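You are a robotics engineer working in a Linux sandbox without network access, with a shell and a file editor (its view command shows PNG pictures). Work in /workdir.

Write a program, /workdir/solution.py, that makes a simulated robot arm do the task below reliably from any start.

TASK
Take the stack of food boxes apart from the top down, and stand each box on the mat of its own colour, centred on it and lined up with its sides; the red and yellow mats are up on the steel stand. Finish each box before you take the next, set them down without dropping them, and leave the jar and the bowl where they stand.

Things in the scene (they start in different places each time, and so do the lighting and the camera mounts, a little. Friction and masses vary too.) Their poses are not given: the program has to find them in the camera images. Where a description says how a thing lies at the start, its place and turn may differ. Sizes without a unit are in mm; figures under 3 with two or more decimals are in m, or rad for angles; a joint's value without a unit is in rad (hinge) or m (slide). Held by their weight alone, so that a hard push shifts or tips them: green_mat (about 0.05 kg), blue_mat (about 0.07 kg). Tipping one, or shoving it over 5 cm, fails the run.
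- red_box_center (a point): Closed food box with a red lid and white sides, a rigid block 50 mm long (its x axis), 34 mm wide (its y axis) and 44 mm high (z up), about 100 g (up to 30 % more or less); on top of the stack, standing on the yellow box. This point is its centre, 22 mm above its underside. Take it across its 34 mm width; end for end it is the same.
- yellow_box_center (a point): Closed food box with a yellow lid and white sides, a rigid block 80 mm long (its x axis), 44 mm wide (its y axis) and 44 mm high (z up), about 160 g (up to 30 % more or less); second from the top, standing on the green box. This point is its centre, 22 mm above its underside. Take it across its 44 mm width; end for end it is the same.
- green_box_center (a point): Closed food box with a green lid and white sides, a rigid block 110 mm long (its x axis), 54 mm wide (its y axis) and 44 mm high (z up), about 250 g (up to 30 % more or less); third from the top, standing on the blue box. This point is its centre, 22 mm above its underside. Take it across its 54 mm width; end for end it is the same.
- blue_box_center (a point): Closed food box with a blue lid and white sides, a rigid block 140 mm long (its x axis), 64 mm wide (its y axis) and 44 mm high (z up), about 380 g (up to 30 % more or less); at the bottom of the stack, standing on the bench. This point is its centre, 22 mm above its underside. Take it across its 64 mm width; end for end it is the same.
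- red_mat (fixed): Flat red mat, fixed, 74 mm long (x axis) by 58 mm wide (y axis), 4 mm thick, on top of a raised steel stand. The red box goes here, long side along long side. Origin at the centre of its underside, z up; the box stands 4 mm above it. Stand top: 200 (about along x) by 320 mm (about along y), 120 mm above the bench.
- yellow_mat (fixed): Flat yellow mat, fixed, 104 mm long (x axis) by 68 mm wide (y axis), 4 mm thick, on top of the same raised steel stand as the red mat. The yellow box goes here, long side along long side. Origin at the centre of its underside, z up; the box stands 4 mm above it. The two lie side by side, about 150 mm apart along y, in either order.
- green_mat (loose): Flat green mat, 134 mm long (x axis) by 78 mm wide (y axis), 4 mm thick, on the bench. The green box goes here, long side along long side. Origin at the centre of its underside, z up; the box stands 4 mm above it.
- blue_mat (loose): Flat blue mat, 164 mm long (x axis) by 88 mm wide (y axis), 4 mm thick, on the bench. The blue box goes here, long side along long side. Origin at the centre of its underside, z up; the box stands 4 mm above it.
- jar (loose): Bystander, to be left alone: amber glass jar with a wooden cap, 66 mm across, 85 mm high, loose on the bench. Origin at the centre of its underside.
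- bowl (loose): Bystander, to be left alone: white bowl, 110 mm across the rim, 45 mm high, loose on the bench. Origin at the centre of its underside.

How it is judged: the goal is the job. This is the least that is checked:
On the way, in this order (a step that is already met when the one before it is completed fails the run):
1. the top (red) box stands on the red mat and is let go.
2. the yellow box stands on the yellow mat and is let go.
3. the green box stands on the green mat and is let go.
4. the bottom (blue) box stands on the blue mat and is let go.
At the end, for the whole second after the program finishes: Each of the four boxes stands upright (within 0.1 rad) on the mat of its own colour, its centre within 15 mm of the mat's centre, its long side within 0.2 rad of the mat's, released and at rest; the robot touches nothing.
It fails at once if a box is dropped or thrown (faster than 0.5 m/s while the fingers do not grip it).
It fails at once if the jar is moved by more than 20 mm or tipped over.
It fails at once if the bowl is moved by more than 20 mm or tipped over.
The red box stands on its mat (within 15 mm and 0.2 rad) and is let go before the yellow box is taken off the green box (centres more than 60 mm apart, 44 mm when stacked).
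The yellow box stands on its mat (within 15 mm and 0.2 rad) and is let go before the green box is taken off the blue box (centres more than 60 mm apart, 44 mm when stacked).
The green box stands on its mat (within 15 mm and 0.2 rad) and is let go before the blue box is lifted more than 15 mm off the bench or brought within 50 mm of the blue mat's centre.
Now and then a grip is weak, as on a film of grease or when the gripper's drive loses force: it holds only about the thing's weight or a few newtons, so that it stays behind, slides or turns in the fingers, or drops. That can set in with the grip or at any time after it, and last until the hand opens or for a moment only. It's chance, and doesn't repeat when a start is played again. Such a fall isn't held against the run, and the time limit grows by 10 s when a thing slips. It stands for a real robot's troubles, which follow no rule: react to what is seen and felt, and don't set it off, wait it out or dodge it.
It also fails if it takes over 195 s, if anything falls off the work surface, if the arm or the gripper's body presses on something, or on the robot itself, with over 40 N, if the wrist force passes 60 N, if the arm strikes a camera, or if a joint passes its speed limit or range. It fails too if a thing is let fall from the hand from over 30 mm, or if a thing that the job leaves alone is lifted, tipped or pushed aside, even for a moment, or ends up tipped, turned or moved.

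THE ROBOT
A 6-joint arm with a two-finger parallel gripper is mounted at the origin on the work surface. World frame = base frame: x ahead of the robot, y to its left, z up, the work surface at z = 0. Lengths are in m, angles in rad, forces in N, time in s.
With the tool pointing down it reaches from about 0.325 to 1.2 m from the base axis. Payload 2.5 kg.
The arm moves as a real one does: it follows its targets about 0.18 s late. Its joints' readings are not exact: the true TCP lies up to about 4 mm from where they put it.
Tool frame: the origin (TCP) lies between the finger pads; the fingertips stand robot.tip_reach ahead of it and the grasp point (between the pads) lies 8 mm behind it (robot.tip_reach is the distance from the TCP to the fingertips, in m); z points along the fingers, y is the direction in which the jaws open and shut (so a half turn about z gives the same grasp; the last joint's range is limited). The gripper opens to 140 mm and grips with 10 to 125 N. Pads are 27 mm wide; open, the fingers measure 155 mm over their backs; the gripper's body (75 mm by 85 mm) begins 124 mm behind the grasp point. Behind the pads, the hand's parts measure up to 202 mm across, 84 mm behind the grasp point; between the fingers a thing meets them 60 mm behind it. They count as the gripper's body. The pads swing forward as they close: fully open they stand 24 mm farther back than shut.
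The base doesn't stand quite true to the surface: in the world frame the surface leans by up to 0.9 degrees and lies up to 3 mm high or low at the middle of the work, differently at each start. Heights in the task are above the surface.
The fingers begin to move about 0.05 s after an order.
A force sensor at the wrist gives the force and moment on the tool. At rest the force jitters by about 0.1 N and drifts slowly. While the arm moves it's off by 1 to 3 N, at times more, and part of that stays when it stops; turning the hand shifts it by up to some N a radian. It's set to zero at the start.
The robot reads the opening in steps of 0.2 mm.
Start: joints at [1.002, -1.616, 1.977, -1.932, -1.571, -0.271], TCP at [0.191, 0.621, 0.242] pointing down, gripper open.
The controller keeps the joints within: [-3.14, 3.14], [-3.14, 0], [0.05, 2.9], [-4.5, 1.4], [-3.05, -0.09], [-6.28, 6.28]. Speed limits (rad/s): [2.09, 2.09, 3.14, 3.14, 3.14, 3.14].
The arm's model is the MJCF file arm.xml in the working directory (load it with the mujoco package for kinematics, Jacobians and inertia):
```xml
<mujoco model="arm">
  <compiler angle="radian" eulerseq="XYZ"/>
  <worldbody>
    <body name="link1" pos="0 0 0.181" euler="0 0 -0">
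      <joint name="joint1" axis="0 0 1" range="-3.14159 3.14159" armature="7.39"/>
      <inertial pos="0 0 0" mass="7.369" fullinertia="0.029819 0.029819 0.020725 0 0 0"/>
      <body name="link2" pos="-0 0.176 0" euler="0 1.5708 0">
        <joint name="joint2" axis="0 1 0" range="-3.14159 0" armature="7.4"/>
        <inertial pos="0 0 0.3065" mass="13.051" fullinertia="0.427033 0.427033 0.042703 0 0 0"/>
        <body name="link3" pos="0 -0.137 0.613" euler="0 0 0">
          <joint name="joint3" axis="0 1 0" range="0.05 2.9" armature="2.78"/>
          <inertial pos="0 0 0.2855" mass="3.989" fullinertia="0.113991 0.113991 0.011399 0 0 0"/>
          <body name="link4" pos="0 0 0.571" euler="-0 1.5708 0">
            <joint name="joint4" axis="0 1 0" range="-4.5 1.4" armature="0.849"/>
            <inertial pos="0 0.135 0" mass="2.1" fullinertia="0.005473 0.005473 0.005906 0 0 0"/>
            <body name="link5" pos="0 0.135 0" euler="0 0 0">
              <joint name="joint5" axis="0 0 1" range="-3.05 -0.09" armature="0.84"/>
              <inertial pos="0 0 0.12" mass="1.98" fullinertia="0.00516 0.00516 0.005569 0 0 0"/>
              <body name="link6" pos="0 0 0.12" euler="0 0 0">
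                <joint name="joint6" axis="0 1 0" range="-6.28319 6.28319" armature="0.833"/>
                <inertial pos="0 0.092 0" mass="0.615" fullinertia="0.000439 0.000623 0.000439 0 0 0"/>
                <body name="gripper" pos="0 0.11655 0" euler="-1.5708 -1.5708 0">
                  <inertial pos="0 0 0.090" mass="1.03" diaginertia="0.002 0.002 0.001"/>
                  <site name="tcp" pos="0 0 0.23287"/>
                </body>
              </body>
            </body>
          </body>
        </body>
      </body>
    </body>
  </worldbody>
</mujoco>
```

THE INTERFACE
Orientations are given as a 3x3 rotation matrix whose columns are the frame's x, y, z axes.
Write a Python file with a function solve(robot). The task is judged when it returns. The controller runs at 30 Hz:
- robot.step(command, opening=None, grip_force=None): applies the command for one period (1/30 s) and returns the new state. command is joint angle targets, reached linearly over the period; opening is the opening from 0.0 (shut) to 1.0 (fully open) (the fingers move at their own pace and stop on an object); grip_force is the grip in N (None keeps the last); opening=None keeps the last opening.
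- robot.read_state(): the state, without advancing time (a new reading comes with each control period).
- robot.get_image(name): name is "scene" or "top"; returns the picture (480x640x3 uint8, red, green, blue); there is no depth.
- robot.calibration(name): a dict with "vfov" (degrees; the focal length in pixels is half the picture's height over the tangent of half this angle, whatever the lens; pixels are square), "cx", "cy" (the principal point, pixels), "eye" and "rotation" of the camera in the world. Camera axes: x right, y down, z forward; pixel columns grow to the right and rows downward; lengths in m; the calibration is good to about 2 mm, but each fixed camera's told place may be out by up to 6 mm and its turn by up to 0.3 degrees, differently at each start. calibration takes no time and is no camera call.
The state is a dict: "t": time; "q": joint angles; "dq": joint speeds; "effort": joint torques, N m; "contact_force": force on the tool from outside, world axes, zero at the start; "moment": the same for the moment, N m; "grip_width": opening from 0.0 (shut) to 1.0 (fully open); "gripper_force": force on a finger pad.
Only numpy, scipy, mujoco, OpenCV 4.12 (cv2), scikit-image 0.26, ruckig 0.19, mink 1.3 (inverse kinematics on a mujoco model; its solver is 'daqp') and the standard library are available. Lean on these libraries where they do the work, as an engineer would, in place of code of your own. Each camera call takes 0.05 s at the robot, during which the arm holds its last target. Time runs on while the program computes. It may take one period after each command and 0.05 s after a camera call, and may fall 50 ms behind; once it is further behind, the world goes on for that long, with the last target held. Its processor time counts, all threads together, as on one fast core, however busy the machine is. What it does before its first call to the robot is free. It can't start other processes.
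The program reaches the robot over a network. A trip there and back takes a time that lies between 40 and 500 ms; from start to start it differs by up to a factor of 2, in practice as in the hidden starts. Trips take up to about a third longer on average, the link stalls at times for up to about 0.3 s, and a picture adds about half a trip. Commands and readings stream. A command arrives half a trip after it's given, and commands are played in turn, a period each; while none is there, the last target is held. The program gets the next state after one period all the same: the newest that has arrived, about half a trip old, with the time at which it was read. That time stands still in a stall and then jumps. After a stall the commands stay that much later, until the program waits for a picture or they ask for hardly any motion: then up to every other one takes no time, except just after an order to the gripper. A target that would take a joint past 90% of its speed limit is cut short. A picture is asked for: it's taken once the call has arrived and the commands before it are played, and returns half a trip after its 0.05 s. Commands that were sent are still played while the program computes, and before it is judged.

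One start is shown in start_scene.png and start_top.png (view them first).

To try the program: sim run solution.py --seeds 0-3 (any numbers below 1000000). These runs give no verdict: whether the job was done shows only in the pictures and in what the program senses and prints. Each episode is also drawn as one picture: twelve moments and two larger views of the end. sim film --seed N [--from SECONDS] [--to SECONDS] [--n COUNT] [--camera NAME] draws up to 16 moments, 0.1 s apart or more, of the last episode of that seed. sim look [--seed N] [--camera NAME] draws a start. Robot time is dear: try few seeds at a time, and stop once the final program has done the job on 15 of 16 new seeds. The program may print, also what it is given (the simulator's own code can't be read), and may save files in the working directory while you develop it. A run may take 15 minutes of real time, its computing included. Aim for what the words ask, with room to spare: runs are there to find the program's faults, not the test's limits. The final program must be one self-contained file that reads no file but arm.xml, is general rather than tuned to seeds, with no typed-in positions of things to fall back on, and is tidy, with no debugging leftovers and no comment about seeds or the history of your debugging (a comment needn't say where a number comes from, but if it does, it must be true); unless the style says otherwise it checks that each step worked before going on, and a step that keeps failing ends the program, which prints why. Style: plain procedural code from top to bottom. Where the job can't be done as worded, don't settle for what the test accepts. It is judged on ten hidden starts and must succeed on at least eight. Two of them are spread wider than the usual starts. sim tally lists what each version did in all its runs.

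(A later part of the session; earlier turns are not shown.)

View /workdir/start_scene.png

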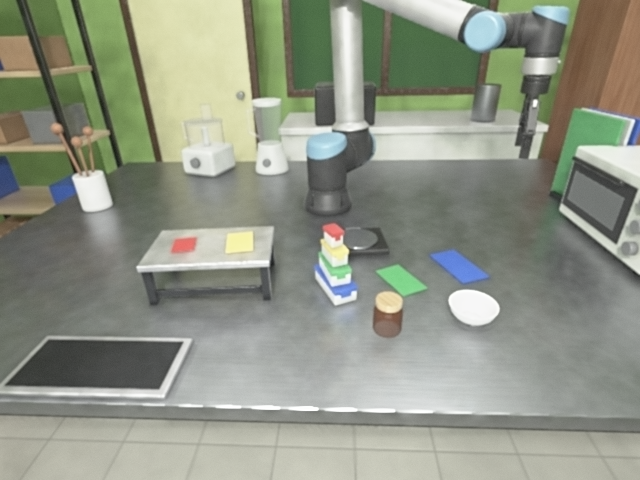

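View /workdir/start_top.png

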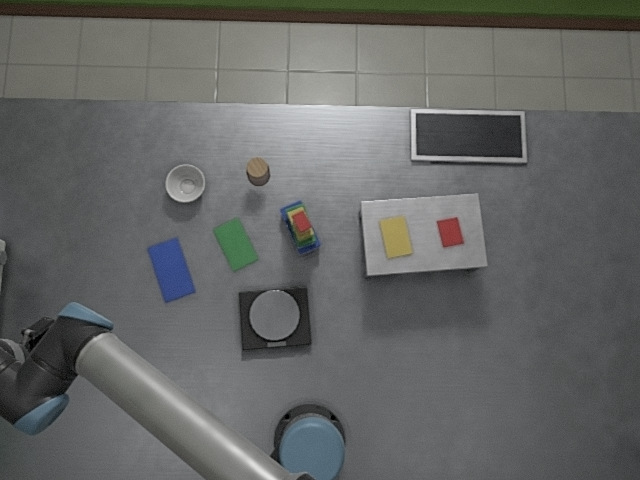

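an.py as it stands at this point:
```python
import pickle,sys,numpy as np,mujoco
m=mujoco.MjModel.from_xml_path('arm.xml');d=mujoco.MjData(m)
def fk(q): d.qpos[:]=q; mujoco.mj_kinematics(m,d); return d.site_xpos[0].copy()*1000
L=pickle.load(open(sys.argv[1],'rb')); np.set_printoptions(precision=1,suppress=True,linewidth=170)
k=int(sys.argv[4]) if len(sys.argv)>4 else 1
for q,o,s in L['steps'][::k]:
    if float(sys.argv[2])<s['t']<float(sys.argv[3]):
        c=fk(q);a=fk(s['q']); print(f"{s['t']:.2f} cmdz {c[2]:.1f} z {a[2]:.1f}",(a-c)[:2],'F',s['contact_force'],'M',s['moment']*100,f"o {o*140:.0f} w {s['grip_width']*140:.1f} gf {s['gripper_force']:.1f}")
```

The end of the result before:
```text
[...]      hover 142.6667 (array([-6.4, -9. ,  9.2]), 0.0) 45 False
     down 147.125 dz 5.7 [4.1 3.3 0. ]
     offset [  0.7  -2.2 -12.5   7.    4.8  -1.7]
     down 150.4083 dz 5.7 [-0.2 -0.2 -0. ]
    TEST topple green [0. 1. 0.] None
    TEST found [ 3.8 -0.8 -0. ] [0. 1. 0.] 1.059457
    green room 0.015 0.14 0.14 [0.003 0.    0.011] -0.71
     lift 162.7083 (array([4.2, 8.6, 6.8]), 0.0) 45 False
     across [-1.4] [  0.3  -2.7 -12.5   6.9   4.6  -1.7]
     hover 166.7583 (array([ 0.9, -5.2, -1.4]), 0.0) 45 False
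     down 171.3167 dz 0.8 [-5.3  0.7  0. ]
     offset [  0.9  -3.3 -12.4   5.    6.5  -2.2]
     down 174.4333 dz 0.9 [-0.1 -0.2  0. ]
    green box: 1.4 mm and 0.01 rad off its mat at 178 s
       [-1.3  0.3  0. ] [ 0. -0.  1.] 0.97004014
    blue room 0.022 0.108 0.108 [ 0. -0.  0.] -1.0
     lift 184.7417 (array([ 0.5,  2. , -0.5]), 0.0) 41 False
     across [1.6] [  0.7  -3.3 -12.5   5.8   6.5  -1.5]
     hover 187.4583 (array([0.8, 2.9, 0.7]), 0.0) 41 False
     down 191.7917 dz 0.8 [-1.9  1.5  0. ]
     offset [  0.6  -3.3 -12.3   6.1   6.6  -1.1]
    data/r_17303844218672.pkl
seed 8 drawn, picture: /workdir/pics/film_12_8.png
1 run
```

```bash
cd /workdir; sim film --seed 2 --from 12 --to 15.6 --n 6; python3 ih.py data/r_17175546579017.pkl data/r_17303844218672.pkl; python3 an.py data/r_17303844218672.pkl 14 38 15 | cut -c1-120
```

View /workdir/pics/film_11_2.png

View /workdir/z.png

```text
picture: /workdir/pics/part_0_2.png
red 8.3 None [ 1.25  -3.82  -1.161] 0.0 1.11
red 14.4 None [ 0.04  -0.374 -3.776] 0.57 1.09
red 7.8 None [ 0.112  0.157 -0.13 ] 0.0 0.94
red 13.7 None [ 1.902 -1.182 15.925] 0.465 1.15
red 45.4 None [3.093 0.067 4.492] 0.0 1.05
red 49.4 None [-5.464 -4.508 -3.447] 0.0 0.94
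red 55.1 0.022000000000000002 [ 8.611 -4.458  1.575] 0.0 1.17
red 58.5 0.022000000000000002 [ 2.321 -0.006  0.074] 0.0 1.09
red 70.7 None [-0.622  0.252 -0.355] 0.0 1.08
red 75.5 None [-0.139  3.913  2.789] 0.0 0.94
red 80.3 0.14100000000000001 [-4.201 -0.364 -0.176] 0.0 1.05
red 83.5 0.14100000000000001 [-1.431 -1.479 -0.033] 0.0 0.99
red 94.2 None [-0.009  0.037  0.185] 0.0 0.96
red 98.7 None [-0.595  0.458 -4.46 ] 0.0 1.02
red 102.9 0.146 [-1.778 -0.856 -4.003] 0.0 0.94
yellow 112.4 None [ 0.682  0.307 -0.405] 0.0 1.01
yellow 119.1 None [-0.277 -0.426  1.031] 0.0 1.05
yellow 123.7 0.146 [-4.561 -2.32   0.53 ] 0.0 0.94
yellow 126.8 0.146 [ 0.     0.    -0.023] 0.0 0.95
green 136.9 None [ 1.316  0.393 -2.076] 0.0 0.98
green 142.2 None [ -9.181  -0.817 -11.032] 0.0 1.09
green 146.8 0.027000000000000007 [ 4.048  3.311 -5.731] 0.0 1.09
green 150.1 0.027000000000000007 [-0.18  -0.212  0.048] 0.0 1.11
green 162.3 None [-8.771 -0.761 -7.824] 0.0 1.11
green 166.3 None [4.109 3.224 1.576] 0.0 0.99
green 171.0 0.026 [-5.27   0.663 -0.824] 0.0 0.96
green 174.2 0.026 [-0.038 -0.198 -0.074] 0.0 0.97
blue 184.3 None [ 0.926 -1.879  0.457] 0.0 0.96
blue 187.1 None [ 1.016 -2.823 -0.655] 0.0 1.0
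blue 191.5 0.026 [-1.856  1.54  -0.829] 0.0 0.96
14.28 cmdz 46.3 z 46.2 [-0.  0.] F [ 0.9  0.2 -2.2] M [-186.8  -61.2    2.3] o 0 w 48.4 gf 39.7
14.75 cmdz 46.3 z 45.8 [0.4 0.1] F [ 1.  -0.4 -2.6] M [-181.9  -59.6    2.7] o 0 w 48.4 gf 39.7
15.28 cmdz 46.3 z 45.9 [0.2 0.2] F [ 1.1  0.3 -1.8] M [-117.8  -40.2    1. ] o 0 w 48.4 gf 39.7
15.78 cmdz 28.8 z 45.3 [0.1 0.2] F [ 1.  -0.3 -1.4] M [-81.8 -27.3   1.2] o 0 w 48.4 gf 39.7
16.26 cmdz 22.7 z 27.3 [ 2.6 -1.6] F [ 2.4 -8.8 39.5] M [ 97.2 111.8  26.1] o 0 w 48.4 gf 45.2
16.76 cmdz 22.7 z 26.1 [ 2.9 -1.8] F [ 1.7 -8.5 37.3] M [100.   96.1  21.6] o 0 w 48.4 gf 45.6
17.27 cmdz 22.7 z 26.1 [ 2.9 -1.8] F [ 1.6 -8.3 37.3] M [100.6  98.   23. ] o 0 w 48.4 gf 45.6
17.77 cmdz 22.7 z 26.1 [ 2.9 -1.8] F [ 1.7 -8.3 37.3] M [97.8 98.9 21.9] o 0 w 48.4 gf 45.6
18.27 cmdz 22.7 z 26.1 [ 2.9 -1.8] F [ 1.7 -8.3 37.4] M [99.8 98.8 21.1] o 0 w 48.4 gf 45.6
18.77 cmdz 22.7 z 26.1 [ 2.9 -1.8] F [ 1.6 -8.4 37.3] M [98.6 97.6 22.2] o 0 w 48.4 gf 45.6
19.27 cmdz 22.7 z 26.1 [ 2.9 -1.8] F [ 1.7 -8.4 37.3] M [100.3  98.1  22.9] o 0 w 48.4 gf 45.6
19.77 cmdz 22.7 z 26.1 [ 2.9 -1.8] F [ 1.8 -8.5 37.4] M [98.1 99.6 21.8] o 0 w 48.4 gf 45.6
20.24 cmdz 22.7 z 26.1 [ 2.9 -1.8] F [ 1.6 -8.5 37.3] M [98.8 98.  23.7] o 0 w 48.4 gf 45.6
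20.76 cmdz 22.7 z 26.1 [ 2.9 -1.8] F [ 1.5 -8.4 37.2] M [98.4 99.8 23.6] o 0 w 48.4 gf 45.6
21.27 cmdz 22.7 z 26.1 [ 2.9 -1.8] F [ 1.6 -8.4 37.2] M [98.9 99.  24.2] o 0 w 48.4 gf 45.6
21.76 cmdz 22.7 z 26.1 [ 2.9 -1.8] F [ 1.6 -8.5 37.3] M [98.  97.8 21.3] o 0 w 48.4 gf 45.6
22.27 cmdz 22.7 z 26.1 [ 2.9 -1.8] F [ 1.5 -8.5 37.3] M [98.8 99.3 21.7] o 0 w 48.4 gf 45.6
22.77 cmdz 22.7 z 26.1 [ 2.9 -1.8] F [ 1.7 -8.3 37.3] M [98.8 98.  22. ] o 0 w 48.4 gf 45.6
23.27 cmdz 22.7 z 26.1 [ 2.9 -1.8] F [ 1.4 -8.6 37.6] M [97.7 96.7 23.1] o 0 w 48.4 gf 45.6
23.77 cmdz 22.7 z 26.1 [ 2.9 -1.8] F [ 1.6 -8.5 37.3] M [98.4 97.8 22.9] o 0 w 48.4 gf 45.6
24.27 cmdz 22.7 z 26.1 [ 2.9 -1.8] F [ 1.6 -8.7 37.4] M [100.3  98.7  24.2] o 0 w 48.4 gf 45.6
24.77 cmdz 22.7 z 26.1 [ 2.9 -1.8] F [ 1.6 -8.5 37.6] M [98.1 97.8 22.5] o 0 w 48.4 gf 45.6
25.24 cmdz 22.7 z 26.1 [ 2.9 -1.8] F [ 1.6 -8.6 37.3] M [98.9 98.8 22. ] o 0 w 48.4 gf 45.6
25.76 cmdz 22.7 z 26.1 [ 2.9 -1.8] F [ 1.6 -8.7 37.1] M [100.2  98.6  22.1] o 0 w 48.4 gf 45.6
26.26 cmdz 22.7 z 26.1 [ 2.9 -1.8] F [ 1.5 -8.6 37.2] M [99.5 98.9 22.8] o 0 w 48.4 gf 45.6
26.77 cmdz 22.7 z 26.1 [ 2.9 -1.8] F [ 1.5 -8.5 37.2] M [99.9 98.6 23.1] o 0 w 48.4 gf 45.6
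27.27 cmdz 22.7 z 26.1 [ 2.9 -1.8] F [ 1.5 -8.5 37.4] M [99.2 98.4 21.2] o 0 w 48.4 gf 45.6
27.75 cmdz 22.7 z 26.1 [ 2.9 -1.8] F [ 1.6 -8.4 37.3] M [100.2  98.5  21.7] o 0 w 48.4 gf 45.6
28.27 cmdz 22.7 z 26.1 [ 2.9 -1.8] F [ 1.6 -8.5 37.3] M [97.8 98.5 23.9] o 0 w 48.4 gf 45.6
28.76 cmdz 22.7 z 26.1 [ 2.9 -1.8] F [ 1.6 -8.5 37.3] M [100.2  98.5  21.3] o 0 w 48.4 gf 45.6
29.27 cmdz 22.7 z 26.1 [ 2.9 -1.8] F [ 1.6 -8.5 37.2] M [99.  96.7 23.4] o 0 w 48.4 gf 45.6
29.77 cmdz 22.7 z 26.1 [ 2.9 -1.8] F [ 1.5 -8.4 37.3] M [99.3 98.5 22. ] o 0 w 48.4 gf 45.6
30.26 cmdz 22.7 z 26.1 [ 2.9 -1.8] F [ 1.6 -8.6 37.3] M [99.2 99.1 23.7] o 0 w 48.4 gf 45.6
30.76 cmdz 22.7 z 26.1 [ 2.9 -1.8] F [ 1.5 -8.5 37.3] M [99. 99. 22.] o 0 w 48.4 gf 45.6
31.27 cmdz 22.7 z 26.1 [ 2.9 -1.8] F [ 1.6 -8.5 37.2] M [100.9  98.5  21.9] o 0 w 48.4 gf 45.6
31.77 cmdz 22.7 z 26.1 [ 2.9 -1.8] F [ 1.7 -8.5 37.5] M [99.2 97.7 22.4] o 0 w 48.4 gf 45.6
32.26 cmdz 22.7 z 26.1 [ 2.9 -1.8] F [ 1.4 -8.5 37.3] M [98.2 97.6 22.7] o 0 w 48.4 gf 45.6
32.76 cmdz 22.7 z 26.1 [ 2.9 -1.8] F [ 1.6 -8.7 37.4] M [98.4 98.1 21.9] o 0 w 48.4 gf 45.6
33.26 cmdz 22.7 z 26.1 [ 2.9 -1.8] F [ 1.5 -8.7 37.2] M [99.1 98.1 21.6] o 0 w 48.4 gf 45.6
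33.77 cmdz 22.7 z 26.1 [ 2.9 -1.8] F [ 1.7 -8.6 37.3] M [98.4 98.5 21.9] o 0 w 48.4 gf 45.6
34.26 cmdz 22.7 z 26.1 [ 2.9 -1.8] F [ 1.7 -8.6 37.5] M [97.8 97.2 23.6] o 94 w 48.4 gf 45.6
34.74 cmdz 22.7 z 22.7 [-0. -0.] F [ 0.9 -0.2 -0.4] M [-68.8 -25.4   1.9] o 94 w 93.9 gf 0.0
35.27 cmdz 51.4 z 27.2 [-2.6  7.6] F [ 0.3 -0.2 -0.7] M [-71.9 -24.3   2.9] o 94 w 93.9 gf 0.0
35.77 cmdz 71.9 z 64.4 [-0.5  1.8] F [ 1.  -0.3 -0. ] M [-69.9 -24.4   1. ] o 94 w 93.9 gf 0.0
36.27 cmdz 190.9 z 103.5 [-0.6 -0.1] F [ 0.6 -0.6  0.3] M [-70.1 -21.    2.3] o 94 w 93.9 gf 0.0
36.77 cmdz 247.3 z 227.0 [ 0.2 -4. ] F [ 0.8 -0.5  1. ] M [-63.8 -21.5   1.2] o 94 w 93.9 gf 0.0
37.26 cmdz 249.9 z 247.6 [  57.9 -284.7] F [ 0.7 -5.8  0.8] M [-128.4  -38.9    7.5] o 94 w 93.9 gf 0.0
37.77 cmdz 248.4 z 250.1 [ 235.4 -197.7] F [ 2.4  1.  -1.1] M [  3.6 -65.8  -4.4] o 94 w 93.9 gf 0.0
```

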